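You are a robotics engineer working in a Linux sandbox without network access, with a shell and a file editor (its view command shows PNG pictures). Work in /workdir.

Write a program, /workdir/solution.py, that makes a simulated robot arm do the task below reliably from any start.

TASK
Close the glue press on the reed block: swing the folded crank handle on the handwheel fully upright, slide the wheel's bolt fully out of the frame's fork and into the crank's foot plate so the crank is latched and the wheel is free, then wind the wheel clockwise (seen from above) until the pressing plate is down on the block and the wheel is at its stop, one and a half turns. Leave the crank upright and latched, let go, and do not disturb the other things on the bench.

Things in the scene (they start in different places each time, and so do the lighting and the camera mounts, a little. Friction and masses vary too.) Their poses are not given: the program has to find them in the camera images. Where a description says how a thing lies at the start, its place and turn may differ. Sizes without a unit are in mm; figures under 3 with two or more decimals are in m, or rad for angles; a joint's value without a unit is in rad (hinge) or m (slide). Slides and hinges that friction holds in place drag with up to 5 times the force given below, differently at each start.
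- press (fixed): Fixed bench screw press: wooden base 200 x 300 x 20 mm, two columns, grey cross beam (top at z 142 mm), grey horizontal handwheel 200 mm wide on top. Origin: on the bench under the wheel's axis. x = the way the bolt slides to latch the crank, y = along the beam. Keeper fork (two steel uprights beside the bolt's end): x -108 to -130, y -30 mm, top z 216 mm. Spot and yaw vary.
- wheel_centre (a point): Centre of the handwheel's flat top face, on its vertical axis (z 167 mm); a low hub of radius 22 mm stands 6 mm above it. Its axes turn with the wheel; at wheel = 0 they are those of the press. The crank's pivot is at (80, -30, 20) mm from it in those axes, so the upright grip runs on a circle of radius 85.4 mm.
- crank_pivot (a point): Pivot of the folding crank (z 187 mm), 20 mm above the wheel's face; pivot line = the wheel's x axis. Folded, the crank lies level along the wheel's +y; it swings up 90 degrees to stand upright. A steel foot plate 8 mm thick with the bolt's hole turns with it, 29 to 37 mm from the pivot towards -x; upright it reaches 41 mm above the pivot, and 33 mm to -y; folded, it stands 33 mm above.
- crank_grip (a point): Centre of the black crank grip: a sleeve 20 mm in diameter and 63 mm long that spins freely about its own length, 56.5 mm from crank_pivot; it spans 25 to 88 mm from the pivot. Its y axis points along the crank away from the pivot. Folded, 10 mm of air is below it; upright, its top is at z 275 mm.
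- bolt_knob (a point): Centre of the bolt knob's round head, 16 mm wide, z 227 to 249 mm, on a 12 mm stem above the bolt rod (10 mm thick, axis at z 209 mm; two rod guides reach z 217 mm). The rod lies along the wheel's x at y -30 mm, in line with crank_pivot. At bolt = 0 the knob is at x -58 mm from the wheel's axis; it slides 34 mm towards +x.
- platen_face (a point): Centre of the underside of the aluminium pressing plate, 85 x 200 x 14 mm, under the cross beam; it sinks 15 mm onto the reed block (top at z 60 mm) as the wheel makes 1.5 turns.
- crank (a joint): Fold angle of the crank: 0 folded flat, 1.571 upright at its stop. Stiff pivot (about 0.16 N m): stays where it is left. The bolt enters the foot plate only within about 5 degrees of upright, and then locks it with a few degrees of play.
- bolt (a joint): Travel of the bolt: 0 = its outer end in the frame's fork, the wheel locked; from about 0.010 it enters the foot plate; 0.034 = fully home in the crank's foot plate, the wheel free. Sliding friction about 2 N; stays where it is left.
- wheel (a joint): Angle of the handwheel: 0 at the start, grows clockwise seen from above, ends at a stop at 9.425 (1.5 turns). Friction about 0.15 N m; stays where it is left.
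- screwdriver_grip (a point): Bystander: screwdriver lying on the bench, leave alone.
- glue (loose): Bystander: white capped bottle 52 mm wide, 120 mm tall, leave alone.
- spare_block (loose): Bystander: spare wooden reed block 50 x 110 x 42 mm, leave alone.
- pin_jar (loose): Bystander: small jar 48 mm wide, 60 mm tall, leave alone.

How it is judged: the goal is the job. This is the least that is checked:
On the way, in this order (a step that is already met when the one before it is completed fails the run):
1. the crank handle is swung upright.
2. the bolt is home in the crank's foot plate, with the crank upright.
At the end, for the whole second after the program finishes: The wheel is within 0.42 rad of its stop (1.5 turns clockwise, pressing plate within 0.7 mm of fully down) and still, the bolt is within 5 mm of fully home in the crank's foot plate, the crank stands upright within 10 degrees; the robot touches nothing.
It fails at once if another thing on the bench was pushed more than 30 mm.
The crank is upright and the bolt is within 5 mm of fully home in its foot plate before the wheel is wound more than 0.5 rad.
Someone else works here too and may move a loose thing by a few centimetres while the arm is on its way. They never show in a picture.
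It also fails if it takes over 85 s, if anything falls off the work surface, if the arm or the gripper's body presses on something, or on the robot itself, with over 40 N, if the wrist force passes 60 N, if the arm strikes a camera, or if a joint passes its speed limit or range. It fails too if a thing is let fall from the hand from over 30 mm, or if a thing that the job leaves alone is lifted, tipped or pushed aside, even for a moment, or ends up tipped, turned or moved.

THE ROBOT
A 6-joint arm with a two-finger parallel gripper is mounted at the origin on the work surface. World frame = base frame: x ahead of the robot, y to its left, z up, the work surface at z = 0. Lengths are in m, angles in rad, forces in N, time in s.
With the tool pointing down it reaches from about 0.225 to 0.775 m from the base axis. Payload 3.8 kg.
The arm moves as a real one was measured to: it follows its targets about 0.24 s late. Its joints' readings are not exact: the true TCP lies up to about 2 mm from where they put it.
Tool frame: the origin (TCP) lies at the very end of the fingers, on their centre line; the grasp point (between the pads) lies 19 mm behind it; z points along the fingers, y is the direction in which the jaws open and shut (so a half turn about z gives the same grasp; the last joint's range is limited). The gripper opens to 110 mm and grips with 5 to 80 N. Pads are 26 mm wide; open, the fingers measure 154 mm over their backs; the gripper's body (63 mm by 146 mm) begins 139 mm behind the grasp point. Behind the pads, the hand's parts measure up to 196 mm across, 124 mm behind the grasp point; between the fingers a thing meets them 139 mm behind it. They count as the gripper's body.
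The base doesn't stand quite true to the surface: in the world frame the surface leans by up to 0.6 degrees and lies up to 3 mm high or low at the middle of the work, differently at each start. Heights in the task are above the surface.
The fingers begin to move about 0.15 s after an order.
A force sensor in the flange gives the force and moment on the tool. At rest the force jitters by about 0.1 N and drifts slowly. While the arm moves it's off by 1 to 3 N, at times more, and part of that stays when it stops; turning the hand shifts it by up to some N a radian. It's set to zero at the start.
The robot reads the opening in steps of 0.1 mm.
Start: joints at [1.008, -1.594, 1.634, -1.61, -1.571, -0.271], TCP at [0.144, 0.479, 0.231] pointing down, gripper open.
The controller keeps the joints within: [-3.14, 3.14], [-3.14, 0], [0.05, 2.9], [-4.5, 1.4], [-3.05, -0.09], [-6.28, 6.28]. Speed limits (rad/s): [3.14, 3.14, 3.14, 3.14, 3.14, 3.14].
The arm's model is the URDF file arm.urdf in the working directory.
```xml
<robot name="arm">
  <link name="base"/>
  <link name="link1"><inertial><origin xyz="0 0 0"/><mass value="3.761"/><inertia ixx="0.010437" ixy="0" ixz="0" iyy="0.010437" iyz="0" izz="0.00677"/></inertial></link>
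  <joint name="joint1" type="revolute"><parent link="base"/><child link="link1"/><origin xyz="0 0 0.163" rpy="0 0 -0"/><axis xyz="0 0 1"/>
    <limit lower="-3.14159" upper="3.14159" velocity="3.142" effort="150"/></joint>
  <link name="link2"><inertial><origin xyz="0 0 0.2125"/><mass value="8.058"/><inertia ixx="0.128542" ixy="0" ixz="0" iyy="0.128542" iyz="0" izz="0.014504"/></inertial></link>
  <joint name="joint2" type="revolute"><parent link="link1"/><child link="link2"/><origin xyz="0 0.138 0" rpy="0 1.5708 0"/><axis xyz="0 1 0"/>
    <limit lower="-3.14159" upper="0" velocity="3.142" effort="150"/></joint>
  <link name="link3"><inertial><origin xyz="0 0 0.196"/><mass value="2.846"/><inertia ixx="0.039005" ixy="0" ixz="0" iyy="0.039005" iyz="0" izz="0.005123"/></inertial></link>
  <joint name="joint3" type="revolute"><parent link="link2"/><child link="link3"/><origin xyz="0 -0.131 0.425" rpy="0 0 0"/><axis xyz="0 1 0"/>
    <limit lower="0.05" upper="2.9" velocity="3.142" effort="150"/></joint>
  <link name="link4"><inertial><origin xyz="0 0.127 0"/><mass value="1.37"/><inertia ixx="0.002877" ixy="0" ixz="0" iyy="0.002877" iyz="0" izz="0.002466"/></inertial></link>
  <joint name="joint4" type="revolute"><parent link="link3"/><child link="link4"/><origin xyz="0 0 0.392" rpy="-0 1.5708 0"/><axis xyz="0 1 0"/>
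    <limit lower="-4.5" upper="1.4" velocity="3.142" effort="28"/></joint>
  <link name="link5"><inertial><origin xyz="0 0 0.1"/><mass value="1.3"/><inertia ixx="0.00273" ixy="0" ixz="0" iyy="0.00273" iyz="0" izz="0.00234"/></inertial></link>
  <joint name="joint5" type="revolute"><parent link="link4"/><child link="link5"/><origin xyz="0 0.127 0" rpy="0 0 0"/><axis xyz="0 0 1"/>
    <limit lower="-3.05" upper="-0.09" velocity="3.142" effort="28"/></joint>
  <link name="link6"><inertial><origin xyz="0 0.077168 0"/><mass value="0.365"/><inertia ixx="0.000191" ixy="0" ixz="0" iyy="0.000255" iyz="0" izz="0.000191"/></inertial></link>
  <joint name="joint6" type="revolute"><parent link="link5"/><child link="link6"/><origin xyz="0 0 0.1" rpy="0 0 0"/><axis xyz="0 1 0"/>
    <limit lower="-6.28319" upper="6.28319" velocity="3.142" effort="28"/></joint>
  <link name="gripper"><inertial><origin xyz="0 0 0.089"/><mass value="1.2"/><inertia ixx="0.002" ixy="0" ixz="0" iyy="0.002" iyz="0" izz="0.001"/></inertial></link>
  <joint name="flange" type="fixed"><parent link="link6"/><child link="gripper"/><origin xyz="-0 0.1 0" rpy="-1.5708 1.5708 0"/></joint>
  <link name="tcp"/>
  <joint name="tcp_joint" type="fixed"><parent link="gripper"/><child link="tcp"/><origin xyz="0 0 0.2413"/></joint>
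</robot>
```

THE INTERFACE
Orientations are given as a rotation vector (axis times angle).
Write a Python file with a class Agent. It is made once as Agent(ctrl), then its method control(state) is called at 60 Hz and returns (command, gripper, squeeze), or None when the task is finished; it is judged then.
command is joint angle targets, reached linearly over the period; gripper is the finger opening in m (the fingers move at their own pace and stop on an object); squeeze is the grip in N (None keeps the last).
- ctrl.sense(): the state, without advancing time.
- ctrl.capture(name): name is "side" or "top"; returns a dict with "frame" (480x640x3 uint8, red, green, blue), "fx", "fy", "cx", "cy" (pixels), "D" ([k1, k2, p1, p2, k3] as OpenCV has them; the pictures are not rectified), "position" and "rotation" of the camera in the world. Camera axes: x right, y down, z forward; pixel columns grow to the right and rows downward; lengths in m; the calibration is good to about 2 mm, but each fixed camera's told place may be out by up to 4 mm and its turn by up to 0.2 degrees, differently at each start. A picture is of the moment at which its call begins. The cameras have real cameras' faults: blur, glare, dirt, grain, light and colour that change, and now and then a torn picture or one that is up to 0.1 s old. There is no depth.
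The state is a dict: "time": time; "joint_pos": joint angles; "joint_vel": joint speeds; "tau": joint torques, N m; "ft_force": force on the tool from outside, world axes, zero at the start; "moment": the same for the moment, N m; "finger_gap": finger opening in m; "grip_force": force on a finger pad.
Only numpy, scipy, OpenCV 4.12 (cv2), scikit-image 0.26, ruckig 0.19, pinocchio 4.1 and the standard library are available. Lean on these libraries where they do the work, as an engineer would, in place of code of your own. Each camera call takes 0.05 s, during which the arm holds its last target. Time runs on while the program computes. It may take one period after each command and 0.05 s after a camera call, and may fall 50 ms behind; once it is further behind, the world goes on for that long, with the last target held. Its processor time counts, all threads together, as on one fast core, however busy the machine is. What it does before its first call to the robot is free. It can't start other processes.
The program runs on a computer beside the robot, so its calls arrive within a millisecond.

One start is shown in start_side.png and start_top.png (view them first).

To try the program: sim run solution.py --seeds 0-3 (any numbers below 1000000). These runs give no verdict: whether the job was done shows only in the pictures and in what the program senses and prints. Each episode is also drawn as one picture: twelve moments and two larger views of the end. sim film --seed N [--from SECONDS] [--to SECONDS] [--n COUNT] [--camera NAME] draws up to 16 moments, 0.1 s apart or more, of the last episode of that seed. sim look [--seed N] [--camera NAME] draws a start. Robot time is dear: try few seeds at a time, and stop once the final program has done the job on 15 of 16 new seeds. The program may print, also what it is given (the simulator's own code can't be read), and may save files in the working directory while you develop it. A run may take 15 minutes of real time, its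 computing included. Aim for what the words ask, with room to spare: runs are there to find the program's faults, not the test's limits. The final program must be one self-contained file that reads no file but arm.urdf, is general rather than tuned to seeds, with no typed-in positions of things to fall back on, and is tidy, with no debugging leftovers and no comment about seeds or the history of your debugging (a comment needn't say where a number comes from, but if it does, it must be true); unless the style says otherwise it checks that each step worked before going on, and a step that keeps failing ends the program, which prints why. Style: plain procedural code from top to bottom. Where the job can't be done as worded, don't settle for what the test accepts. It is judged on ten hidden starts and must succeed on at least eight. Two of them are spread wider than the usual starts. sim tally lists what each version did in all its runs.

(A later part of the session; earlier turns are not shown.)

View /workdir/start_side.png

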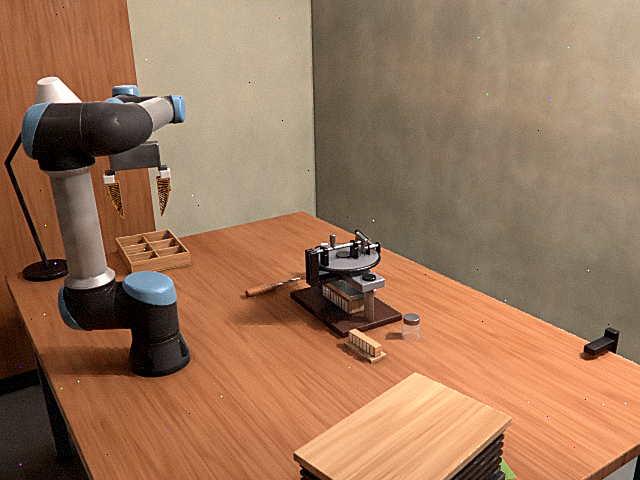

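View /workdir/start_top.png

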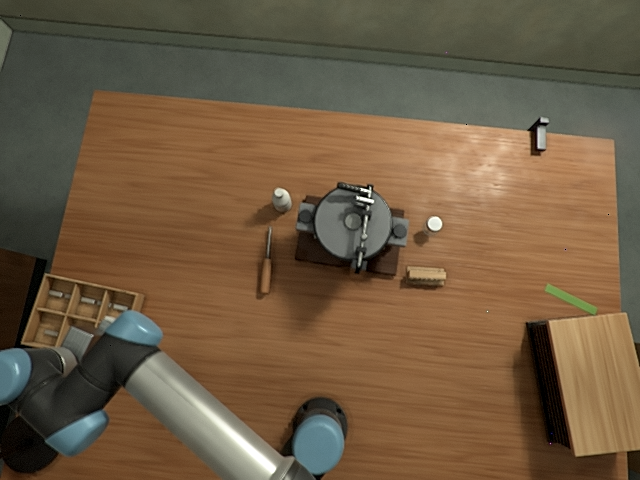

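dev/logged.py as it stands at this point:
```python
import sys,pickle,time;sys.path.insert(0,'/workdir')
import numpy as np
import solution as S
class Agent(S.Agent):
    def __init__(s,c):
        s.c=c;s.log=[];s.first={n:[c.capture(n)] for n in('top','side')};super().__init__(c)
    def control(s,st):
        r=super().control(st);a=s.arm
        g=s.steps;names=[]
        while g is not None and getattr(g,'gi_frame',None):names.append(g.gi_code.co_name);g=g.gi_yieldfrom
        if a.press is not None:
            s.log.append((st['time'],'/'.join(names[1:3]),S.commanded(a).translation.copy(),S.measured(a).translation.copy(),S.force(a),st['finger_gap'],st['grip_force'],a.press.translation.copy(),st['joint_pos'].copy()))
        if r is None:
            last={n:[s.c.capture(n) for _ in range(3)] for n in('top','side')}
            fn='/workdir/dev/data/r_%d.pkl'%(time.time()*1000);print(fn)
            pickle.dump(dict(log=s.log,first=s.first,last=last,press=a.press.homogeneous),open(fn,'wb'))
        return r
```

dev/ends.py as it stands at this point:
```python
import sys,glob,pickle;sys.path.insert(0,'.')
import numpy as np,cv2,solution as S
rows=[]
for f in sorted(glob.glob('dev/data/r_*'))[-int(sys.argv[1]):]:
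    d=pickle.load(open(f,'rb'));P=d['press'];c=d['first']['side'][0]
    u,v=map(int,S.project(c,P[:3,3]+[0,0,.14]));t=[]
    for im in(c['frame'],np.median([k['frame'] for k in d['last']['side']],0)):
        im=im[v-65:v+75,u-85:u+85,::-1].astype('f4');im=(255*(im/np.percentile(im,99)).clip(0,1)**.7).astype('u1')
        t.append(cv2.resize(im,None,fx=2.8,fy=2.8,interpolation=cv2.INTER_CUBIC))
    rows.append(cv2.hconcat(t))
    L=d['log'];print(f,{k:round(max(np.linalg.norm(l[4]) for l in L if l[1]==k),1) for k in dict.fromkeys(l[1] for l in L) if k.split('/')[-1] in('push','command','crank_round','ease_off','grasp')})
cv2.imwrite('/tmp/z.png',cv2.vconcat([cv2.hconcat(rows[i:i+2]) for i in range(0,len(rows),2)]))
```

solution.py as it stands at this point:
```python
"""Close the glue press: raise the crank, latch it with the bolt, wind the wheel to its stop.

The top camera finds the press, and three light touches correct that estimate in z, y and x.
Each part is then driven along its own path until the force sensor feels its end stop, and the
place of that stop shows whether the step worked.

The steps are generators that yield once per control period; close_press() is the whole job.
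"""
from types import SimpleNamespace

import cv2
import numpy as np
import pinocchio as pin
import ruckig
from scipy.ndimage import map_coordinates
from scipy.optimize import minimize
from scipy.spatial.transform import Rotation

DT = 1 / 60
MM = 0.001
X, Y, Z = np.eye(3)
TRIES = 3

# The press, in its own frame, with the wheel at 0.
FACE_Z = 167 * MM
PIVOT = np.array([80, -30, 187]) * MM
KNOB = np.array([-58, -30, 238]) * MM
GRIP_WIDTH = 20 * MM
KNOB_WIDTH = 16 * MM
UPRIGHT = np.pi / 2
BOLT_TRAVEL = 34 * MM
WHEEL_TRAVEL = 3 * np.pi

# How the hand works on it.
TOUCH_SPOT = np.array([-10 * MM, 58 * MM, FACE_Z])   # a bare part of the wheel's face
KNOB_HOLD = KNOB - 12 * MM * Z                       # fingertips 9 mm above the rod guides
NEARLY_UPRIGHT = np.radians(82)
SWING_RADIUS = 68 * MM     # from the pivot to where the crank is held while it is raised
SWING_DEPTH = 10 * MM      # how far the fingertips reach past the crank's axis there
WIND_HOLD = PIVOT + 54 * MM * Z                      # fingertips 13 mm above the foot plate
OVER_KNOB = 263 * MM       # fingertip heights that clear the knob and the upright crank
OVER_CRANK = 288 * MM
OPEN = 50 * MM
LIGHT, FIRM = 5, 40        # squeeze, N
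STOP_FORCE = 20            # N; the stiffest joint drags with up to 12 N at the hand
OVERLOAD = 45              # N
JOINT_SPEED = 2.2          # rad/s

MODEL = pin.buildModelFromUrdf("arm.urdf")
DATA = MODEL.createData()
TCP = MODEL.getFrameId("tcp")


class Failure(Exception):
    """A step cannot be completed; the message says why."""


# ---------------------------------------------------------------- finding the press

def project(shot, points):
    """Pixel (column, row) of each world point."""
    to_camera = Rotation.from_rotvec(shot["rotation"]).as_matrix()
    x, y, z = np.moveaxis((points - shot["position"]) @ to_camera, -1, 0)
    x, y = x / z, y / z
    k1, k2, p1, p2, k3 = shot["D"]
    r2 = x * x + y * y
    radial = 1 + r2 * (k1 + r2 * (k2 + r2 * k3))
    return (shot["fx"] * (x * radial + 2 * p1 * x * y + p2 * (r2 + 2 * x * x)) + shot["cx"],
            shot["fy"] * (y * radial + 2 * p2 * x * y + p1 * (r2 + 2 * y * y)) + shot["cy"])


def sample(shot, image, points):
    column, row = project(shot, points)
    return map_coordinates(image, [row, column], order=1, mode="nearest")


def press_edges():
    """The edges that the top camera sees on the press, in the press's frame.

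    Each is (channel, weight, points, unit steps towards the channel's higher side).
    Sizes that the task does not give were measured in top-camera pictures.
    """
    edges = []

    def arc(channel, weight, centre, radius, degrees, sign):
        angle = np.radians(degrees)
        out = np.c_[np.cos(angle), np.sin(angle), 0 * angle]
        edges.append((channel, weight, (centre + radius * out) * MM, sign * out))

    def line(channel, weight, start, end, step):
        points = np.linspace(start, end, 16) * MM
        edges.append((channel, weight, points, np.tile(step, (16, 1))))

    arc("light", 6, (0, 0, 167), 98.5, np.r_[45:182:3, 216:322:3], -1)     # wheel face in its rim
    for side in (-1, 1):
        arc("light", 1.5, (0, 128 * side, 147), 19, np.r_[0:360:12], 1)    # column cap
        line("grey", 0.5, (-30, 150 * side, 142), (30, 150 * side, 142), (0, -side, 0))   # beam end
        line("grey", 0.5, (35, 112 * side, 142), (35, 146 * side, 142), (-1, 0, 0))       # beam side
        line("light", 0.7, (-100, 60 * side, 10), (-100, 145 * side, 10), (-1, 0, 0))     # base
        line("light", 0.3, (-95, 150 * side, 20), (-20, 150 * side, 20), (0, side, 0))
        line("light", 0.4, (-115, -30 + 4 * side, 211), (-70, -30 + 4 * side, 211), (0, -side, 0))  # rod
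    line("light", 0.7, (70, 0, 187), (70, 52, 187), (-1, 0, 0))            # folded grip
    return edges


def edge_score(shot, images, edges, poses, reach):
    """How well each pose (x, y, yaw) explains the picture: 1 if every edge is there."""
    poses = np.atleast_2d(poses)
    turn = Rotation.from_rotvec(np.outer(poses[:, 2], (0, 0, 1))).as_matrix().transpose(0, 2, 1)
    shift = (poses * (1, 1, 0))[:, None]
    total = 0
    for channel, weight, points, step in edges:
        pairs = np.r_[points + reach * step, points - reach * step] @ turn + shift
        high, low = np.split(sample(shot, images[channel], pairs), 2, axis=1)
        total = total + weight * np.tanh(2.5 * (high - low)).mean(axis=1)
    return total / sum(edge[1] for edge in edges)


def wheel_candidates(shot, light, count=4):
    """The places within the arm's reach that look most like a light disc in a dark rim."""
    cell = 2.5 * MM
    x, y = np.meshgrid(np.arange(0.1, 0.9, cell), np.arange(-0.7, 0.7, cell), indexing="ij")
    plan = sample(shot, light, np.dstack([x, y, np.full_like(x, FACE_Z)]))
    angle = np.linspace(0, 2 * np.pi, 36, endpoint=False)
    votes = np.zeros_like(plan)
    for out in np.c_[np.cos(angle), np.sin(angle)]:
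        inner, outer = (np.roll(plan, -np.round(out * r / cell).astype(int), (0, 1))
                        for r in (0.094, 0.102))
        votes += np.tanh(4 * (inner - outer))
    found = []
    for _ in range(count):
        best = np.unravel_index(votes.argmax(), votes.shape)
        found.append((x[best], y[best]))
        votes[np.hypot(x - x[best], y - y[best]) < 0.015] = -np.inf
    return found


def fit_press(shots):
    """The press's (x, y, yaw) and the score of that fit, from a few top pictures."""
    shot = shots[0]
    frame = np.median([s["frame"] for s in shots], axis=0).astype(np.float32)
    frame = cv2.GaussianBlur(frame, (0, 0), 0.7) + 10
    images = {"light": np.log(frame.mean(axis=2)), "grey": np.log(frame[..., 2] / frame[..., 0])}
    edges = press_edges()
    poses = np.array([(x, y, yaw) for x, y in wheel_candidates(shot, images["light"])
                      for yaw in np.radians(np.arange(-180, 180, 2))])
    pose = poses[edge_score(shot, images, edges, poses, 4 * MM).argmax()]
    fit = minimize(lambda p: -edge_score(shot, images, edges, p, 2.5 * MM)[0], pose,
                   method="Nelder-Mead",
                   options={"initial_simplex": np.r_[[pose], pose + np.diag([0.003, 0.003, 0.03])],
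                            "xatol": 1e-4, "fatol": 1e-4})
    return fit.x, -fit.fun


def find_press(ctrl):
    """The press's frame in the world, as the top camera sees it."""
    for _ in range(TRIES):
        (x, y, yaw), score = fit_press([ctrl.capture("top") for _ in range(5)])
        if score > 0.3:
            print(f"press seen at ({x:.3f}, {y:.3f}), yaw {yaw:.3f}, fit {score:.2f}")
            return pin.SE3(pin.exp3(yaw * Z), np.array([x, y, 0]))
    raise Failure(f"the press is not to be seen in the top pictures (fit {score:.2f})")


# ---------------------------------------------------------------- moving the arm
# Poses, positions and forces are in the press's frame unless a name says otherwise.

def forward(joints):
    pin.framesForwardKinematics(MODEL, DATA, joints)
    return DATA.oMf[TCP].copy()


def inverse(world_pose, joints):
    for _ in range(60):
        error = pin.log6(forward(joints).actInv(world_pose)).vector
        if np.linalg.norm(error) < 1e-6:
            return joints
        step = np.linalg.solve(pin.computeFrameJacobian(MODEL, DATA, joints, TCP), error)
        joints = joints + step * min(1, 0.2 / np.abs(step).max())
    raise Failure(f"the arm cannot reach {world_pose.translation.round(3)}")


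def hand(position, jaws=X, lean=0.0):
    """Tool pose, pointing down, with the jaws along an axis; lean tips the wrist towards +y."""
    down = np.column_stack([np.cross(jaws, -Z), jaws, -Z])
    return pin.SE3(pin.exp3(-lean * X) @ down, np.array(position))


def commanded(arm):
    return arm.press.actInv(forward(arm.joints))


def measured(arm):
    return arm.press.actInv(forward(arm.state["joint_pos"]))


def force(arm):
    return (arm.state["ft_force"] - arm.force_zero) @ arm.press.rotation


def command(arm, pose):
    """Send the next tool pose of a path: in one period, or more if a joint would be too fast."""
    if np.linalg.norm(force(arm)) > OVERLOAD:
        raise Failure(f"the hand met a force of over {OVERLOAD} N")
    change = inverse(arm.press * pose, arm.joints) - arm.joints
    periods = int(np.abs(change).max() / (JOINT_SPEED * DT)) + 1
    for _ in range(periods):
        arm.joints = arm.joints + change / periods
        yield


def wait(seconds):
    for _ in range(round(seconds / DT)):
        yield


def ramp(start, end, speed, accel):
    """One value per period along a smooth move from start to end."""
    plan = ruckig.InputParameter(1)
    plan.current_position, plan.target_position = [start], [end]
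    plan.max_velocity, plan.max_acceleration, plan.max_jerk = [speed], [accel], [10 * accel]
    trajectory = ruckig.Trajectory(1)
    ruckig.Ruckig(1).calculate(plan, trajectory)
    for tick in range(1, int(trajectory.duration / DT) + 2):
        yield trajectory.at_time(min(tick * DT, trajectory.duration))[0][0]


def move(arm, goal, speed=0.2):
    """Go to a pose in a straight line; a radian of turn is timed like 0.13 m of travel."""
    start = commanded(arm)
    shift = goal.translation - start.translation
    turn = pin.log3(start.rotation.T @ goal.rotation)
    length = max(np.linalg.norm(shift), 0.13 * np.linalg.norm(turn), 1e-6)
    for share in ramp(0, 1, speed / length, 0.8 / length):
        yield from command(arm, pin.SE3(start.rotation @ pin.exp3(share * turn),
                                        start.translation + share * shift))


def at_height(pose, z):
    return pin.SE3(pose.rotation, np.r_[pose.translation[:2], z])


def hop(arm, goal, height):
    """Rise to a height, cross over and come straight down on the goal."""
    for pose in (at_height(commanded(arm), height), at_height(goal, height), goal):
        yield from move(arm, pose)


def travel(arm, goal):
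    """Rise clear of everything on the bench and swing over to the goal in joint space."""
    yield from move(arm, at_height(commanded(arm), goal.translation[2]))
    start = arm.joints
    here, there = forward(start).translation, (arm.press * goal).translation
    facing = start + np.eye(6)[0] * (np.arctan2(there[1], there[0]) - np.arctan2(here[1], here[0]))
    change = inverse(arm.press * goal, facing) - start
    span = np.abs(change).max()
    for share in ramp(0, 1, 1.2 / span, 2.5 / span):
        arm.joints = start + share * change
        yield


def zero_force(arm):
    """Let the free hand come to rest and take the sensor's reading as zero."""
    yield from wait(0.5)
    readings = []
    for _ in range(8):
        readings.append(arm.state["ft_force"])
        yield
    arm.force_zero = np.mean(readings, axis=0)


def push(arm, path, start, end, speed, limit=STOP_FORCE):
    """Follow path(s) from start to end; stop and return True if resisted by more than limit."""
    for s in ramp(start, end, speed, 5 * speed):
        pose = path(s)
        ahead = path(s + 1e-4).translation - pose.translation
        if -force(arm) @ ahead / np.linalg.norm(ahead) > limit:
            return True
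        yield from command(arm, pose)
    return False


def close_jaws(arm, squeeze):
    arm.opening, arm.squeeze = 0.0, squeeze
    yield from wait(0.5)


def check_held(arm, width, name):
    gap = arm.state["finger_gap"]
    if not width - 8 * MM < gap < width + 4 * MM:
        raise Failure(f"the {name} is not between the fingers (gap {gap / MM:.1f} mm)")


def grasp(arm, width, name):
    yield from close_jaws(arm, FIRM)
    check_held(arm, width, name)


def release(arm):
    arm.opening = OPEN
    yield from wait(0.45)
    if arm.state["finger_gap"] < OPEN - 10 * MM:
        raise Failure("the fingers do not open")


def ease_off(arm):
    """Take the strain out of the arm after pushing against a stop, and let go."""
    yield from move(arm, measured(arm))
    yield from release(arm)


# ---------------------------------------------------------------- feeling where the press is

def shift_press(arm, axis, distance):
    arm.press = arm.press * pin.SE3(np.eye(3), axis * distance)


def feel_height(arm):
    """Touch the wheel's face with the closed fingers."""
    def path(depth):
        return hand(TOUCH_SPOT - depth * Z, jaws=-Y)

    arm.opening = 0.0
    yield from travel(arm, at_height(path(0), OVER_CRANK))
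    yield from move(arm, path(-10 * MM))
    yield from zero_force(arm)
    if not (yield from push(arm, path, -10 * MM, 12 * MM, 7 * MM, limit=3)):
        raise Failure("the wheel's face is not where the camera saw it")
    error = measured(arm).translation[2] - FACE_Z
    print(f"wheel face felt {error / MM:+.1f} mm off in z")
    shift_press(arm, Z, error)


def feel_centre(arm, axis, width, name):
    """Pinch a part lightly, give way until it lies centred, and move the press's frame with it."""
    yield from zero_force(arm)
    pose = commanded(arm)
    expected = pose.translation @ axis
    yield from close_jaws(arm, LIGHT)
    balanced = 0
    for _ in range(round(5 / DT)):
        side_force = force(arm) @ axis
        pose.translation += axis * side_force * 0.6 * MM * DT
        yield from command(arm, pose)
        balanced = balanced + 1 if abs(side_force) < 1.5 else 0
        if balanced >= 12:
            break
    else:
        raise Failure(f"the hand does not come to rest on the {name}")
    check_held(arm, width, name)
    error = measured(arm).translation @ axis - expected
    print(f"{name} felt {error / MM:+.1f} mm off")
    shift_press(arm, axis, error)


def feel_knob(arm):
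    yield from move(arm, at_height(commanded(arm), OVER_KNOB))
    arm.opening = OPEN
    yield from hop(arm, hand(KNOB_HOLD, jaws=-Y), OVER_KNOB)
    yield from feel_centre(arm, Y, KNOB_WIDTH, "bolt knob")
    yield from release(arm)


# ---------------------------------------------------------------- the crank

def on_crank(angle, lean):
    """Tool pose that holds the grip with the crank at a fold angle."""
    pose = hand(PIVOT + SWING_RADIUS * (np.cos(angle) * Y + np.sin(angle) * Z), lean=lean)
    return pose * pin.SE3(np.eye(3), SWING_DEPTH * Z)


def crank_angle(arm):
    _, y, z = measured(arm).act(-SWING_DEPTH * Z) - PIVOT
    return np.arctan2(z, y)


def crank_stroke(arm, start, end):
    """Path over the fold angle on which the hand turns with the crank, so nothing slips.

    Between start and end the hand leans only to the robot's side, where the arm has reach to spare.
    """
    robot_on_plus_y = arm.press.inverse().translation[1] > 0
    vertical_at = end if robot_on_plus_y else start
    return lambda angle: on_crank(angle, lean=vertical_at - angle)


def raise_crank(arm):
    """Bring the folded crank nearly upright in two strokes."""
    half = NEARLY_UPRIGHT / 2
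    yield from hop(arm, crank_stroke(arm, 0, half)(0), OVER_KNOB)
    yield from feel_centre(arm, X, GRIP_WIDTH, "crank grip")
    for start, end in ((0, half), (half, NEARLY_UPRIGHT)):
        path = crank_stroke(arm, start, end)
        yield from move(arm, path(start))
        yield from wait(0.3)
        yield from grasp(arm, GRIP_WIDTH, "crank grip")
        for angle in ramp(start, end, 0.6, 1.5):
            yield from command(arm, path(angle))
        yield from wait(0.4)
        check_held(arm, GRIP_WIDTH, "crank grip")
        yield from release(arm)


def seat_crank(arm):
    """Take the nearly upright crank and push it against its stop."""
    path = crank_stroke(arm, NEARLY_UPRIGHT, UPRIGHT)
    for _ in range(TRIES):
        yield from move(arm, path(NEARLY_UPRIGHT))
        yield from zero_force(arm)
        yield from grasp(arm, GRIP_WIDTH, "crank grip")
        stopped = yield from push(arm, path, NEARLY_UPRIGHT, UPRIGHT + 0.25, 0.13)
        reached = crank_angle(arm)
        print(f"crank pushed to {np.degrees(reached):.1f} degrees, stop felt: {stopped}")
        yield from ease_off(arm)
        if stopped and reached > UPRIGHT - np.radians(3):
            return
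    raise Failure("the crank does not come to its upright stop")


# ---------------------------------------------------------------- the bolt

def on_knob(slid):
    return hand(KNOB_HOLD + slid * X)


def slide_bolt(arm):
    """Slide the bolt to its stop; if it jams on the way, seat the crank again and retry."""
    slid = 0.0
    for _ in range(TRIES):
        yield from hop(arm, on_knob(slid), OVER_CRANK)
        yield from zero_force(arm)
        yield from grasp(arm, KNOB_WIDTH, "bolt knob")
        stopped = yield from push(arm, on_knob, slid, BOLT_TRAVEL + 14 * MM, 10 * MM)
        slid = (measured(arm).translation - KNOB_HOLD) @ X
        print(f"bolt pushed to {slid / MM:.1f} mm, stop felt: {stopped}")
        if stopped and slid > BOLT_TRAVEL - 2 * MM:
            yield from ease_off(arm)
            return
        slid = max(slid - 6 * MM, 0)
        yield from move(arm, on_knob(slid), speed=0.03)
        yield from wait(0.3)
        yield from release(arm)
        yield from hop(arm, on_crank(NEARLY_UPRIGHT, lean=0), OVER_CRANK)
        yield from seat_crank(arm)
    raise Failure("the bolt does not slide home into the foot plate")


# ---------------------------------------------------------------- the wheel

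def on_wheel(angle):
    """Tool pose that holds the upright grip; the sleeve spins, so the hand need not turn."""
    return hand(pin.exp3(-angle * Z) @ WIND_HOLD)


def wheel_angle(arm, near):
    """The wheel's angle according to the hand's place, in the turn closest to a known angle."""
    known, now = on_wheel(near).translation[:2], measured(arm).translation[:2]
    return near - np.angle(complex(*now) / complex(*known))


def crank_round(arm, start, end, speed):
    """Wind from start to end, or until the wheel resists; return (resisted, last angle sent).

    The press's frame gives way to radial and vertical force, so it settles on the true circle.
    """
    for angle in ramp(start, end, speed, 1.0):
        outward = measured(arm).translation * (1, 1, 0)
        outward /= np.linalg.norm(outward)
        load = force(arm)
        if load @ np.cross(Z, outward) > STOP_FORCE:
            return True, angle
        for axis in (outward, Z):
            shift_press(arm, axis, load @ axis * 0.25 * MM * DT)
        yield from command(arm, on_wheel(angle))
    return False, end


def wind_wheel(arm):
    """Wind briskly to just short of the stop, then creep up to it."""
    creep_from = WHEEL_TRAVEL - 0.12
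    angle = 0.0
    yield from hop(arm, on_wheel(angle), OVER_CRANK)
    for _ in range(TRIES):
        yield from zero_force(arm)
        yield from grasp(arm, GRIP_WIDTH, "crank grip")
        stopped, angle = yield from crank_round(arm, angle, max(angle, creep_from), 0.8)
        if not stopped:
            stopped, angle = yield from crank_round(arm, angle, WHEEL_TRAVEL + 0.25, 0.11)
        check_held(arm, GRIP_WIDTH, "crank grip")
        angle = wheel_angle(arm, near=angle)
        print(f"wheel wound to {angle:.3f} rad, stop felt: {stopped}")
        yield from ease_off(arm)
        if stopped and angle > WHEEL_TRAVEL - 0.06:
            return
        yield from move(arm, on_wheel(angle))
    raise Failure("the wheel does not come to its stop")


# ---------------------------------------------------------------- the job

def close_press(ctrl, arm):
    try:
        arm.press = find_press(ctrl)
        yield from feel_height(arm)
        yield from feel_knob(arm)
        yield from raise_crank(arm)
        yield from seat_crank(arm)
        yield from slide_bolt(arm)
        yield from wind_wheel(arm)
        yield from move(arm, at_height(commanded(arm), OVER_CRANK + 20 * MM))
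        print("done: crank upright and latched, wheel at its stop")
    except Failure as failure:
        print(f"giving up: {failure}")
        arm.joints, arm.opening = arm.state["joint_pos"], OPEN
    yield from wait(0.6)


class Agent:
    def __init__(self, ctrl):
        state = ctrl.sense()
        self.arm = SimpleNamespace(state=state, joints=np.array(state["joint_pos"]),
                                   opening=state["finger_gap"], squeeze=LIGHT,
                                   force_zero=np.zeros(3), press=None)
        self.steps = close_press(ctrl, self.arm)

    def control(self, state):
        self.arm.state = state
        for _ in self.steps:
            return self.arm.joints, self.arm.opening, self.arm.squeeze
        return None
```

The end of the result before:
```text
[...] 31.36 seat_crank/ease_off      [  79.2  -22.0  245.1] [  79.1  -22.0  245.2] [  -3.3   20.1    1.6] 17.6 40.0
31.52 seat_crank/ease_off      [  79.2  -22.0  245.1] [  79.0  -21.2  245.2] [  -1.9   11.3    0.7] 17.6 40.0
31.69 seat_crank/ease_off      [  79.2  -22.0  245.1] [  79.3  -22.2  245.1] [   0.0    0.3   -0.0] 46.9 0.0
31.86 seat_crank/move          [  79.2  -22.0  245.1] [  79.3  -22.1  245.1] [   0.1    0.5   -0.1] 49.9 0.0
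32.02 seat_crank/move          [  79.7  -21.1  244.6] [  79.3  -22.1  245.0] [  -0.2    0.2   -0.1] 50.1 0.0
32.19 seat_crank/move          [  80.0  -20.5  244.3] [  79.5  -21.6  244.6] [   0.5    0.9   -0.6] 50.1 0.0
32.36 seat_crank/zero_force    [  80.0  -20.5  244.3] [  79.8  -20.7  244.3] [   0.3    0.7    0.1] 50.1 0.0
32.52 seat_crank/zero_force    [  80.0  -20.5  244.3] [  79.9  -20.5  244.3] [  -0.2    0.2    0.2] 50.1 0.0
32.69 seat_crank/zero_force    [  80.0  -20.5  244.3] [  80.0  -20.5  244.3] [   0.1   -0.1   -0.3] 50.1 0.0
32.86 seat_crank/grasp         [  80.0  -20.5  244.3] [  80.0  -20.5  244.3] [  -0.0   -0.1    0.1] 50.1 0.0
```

```bash
cd /workdir; cat > dev/ov.py <<'E'
import sys,glob,pickle;sys.path.insert(0,'.')
import numpy as np,cv2,solution as S,pinocchio as pin
out=[]
for f in sorted(glob.glob('dev/data/g_*')):
    d=pickle.load(open(f,'rb'));p,_=S.fit_press(d['top']);R=pin.exp3(p[2]*S.Z);T=np.array([p[0],p[1],0])
    c=d['side'][0];u,v=map(int,S.project(c,R@[0,0,.2]+T));u-=48;v-=34;k=5
    im=np.mean([q['frame'] for q in d['side']],0)[v:v+64,u:u+96,::-1];im=(255*(im/np.percentile(im,99)).clip(0,1)**.7).astype('u1')
    im=cv2.resize(im,None,fx=k,fy=k,interpolation=cv2.INTER_CUBIC)
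    def dot(P,col):
        a,b=S.project(c,R@P+T);cv2.circle(im,(int((a-u+.5)*k),int((b-v+.5)*k)),2,col,-1)
    for a,col in((0,(0,255,0)),(10,(0,255,255)),(20,(0,0,255))):
        a=np.radians(a);dot(S.PIVOT+.088*np.array([0,np.cos(a),np.sin(a)]),col)
    dot(S.PIVOT,(255,255,0));dot(S.KNOB,(255,0,255));out.append(im)
cv2.imwrite('/tmp/z.png',cv2.vconcat([cv2.hconcat(out[i:i+4]) for i in range(0,12,4)]))
E
python dev/ov.py
```

View /tmp/z.png

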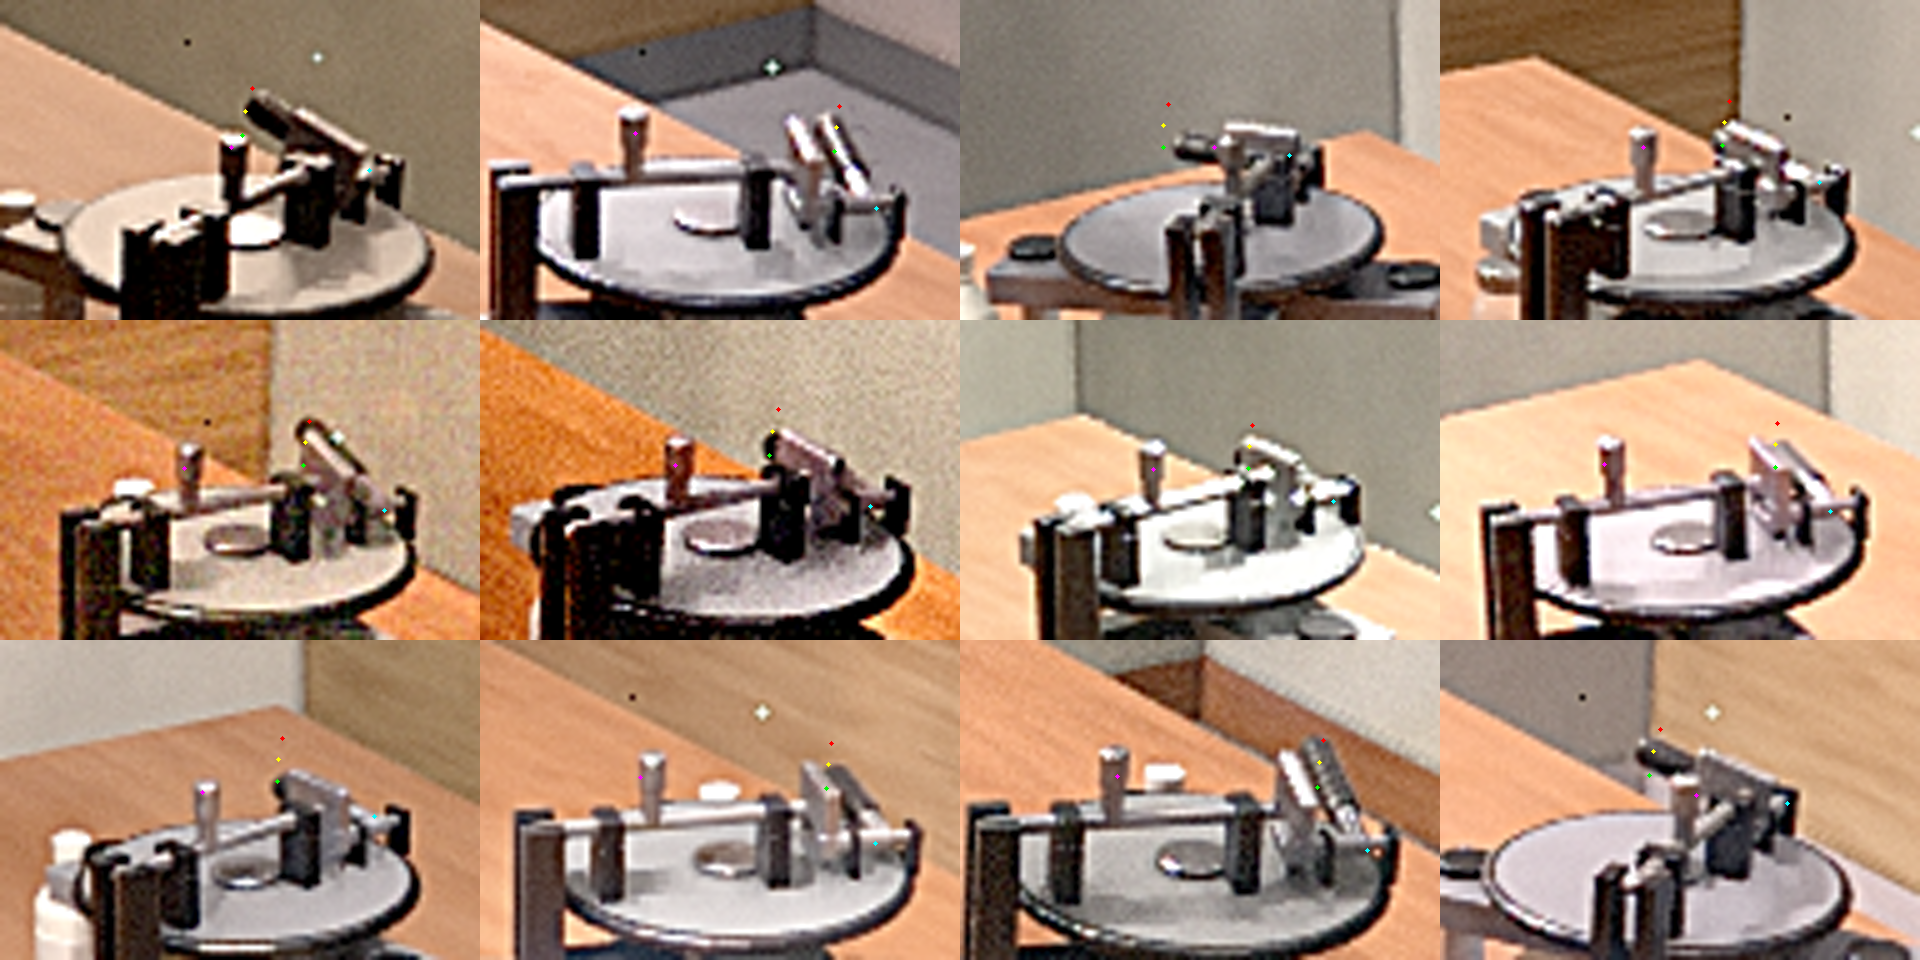

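```bash
cd /workdir; python - <<'E'
s=open('solution.py').read()
def rep(a,b):
    global s
    assert s.count(a)==1,a
    s=s.replace(a,b)
a=s.index('def feel_height');b=s.index('def feel_centre')
s=s[:a]+s[b:]
a=s.index('def feel_knob');b=s.index('# ---------------------------------------------------------------- the crank')
s=s[:a]+'''def touch_down(arm, spot, above, speed, name):
    """Lower the closed fingertips on to something that lies at most `above` over a spot."""
    def path(depth):
        return hand(spot - depth * Z, jaws=-Y)

    yield from hop(arm, path(-above), OVER_KNOB, opening=0.0)
    yield from zero_force(arm)
    if not (yield from push(arm, path, -above, 12 * MM, speed, limit=3)):
        raise Failure(f"the {name} is not where the camera saw it")


def feel_press(arm):
    """Correct the press's frame: in y at the bolt knob, in z on the wheel's face."""
    at_knob = hand(KNOB_HOLD, jaws=-Y)
    arm.opening = OPEN
    yield from travel(arm, at_height(at_knob, OVER_CRANK))
    yield from move(arm, at_knob)
    yield from feel_centre(arm, Y, KNOB_WIDTH, "bolt knob")
    yield from release(arm)
    yield from touch_down(arm, TOUCH_SPOT, 10 * MM, 7 * MM, "wheel's face")
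    error = measured(arm).translation[2] - FACE_Z
    print(f"wheel's face felt {error / MM:+.1f} mm off")
    shift_press(arm, Z, error)


def feel_fold(arm):
    """The folded crank need not lie flat: get its angle from the height of the grip's top."""
    flat_top = PIVOT + SWING_RADIUS * Y + GRIP_WIDTH / 2 * Z
    yield from touch_down(arm, flat_top, 38 * MM, 10 * MM, "crank grip")
    yield from wait(0.25)    # the lagging arm may still press the crank down a little
    _, y, z = measured(arm).translation - PIVOT
    angle = max(np.arctan2(z, y) - np.arcsin(GRIP_WIDTH / 2 / np.hypot(y, z)), 0.0)
    print(f"crank lies at {np.degrees(angle):.1f} degrees")
    return angle


'''+s[b:]
rep('''def hop(arm, goal, height):
    """Rise to a height, cross over and come straight down on the goal."""
    for pose in (at_height(commanded(arm), height), at_height(goal, height), goal):
        yield from move(arm, pose)
''','''def hop(arm, goal, height, opening=OPEN):
    """Rise to a height, set the fingers while crossing over, and come straight down on the goal."""
    yield from move(arm, at_height(commanded(arm), height))
    arm.opening = opening
    yield from move(arm, at_height(goal, height))
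    yield from move(arm, goal)
''')
rep('''def raise_crank(arm):''','''def raise_crank(arm, folded):''')
rep('''    half = NEARLY_UPRIGHT / 2
    yield from hop(arm, crank_stroke(arm, 0, half)(0), OVER_KNOB)''','''    half = (folded + NEARLY_UPRIGHT) / 2
    yield from hop(arm, crank_stroke(arm, folded, half)(folded), OVER_KNOB)''')
rep("((0, half)","((folded, half)")
rep("UPRIGHT - np.radians(3)","UPRIGHT - np.radians(5)")
rep('''        yield from feel_height(arm)
        yield from feel_knob(arm)
        yield from raise_crank(arm)''','''        yield from feel_press(arm)
        folded = yield from feel_fold(arm)
        yield from raise_crank(arm, folded)''')
rep("KNOB_HOLD = KNOB - 12 * MM * Z                       # fingertips 9 mm","KNOB_HOLD = KNOB - 10 * MM * Z                       # fingertips 11 mm")
rep("and three light touches correct that estimate in z, y and x.","and light touches correct that estimate in y, z and x.")
open('solution.py','w').write(s)
E
sim run dev/logged.py --seeds 2-4;  python dev/ends.py 3 2>/dev/null| sed 's/np.float64//g'
```

```text
seed 2: ran (65.78 s, 1.23 s of it while the program computed)
  peaks (forces smoothed over 0.04 s; joint_speed as a share of its limit): {'wrist_N': 31.86, 'joint_speed': 0.49}
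  printed:
    press seen at (0.603, -0.092), yaw -0.430, fit 0.70
    bolt knob felt -2.1 mm off
    wheel's face felt -0.0 mm off
    crank lies at 7.7 degrees
    crank grip felt -3.5 mm off
    crank pushed to 93.9 degrees, stop felt: True
    bolt pushed to 34.4 mm, stop felt: True
    wheel wound to 9.457 rad, stop felt: True
    done: crank upright and latched, wheel at its stop
    /workdir/dev/data/r_1799217778611.pkl
seed 3: ran (64.04 s, 1.52 s of it while the program computed)
  peaks (forces smoothed over 0.04 s; joint_speed as a share of its limit): {'wrist_N': 30.58, 'joint_speed': 0.43}
  printed:
    press seen at (0.566, -0.086), yaw 0.302, fit 0.60
    bolt knob felt +1.2 mm off
    wheel's face felt -1.2 mm off
    crank lies at 16.7 degrees
    crank grip felt +3.3 mm off
    crank pushed to 94.6 degrees, stop felt: True
    bolt pushed to 33.3 mm, stop felt: True
    wheel wound to 9.460 rad, stop felt: True
    done: crank upright and latched, wheel at its stop
    /workdir/dev/data/r_1799217776104.pkl
seed 4: ran (63.32 s, 0.28 s of it while the program computed)
  peaks (forces smoothed over 0.04 s; joint_speed as a share of its limit): {'wrist_N': 31.75, 'joint_speed': 0.49}
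  printed:
    press seen at (0.608, 0.008), yaw -0.061, fit 0.67
    bolt knob felt +1.3 mm off
    wheel's face felt +3.0 mm off
    crank lies at 14.6 degrees
    crank grip felt +4.2 mm off
    crank pushed to 92.7 degrees, stop felt: True
    bolt pushed to 35.5 mm, stop felt: True
    wheel wound to 9.447 rad, stop felt: True
    done: crank upright and latched, wheel at its stop
    /workdir/dev/data/r_1799217786200.pkl
seed 2 drawn, picture: /workdir/pics/film_21_2.png
seed 3 drawn, picture: /workdir/pics/film_21_3.png
seed 4 drawn, picture: /workdir/pics/film_21_4.png
3 run
dev/data/r_1799217776104.pkl {'raise_crank/grasp': (4.8), 'raise_crank/command': (20.4), 'seat_crank/grasp': (18.6), 'seat_crank/push': (25.0), 'seat_crank/ease_off': (29.8), 'slide_bolt/grasp': (2.7), 'slide_bolt/push': (21.6), 'slide_bolt/ease_off': (31.9), 'wind_wheel/grasp': (18.5), 'wind_wheel/crank_round': (19.9), 'wind_wheel/ease_off': (26.0), 'move/command': (2.2)}
dev/data/r_1799217778611.pkl {'raise_crank/grasp': (3.5), 'raise_crank/command': (10.9), 'seat_crank/grasp': (8.0), 'seat_crank/push': (19.9), 'seat_crank/ease_off': (24.4), 'slide_bolt/grasp': (5.4), 'slide_bolt/push': (21.7), 'slide_bolt/ease_off': (32.7), 'wind_wheel/grasp': (4.7), 'wind_wheel/crank_round': (20.2), 'wind_wheel/ease_off': (26.9), 'move/command': (2.7)}
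dev/data/r_1799217786200.pkl {'raise_crank/grasp': (4.0), 'raise_crank/command': (8.3), 'seat_crank/grasp': (3.7), 'seat_crank/push': (19.7), 'seat_crank/ease_off': (24.4), 'slide_bolt/grasp': (9.9), 'slide_bolt/push': (21.3), 'slide_bolt/ease_off': (32.6), 'wind_wheel/grasp': (7.5), 'wind_wheel/crank_round': (19.7), 'wind_wheel/ease_off': (26.3), 'move/command': (2.8)}
```

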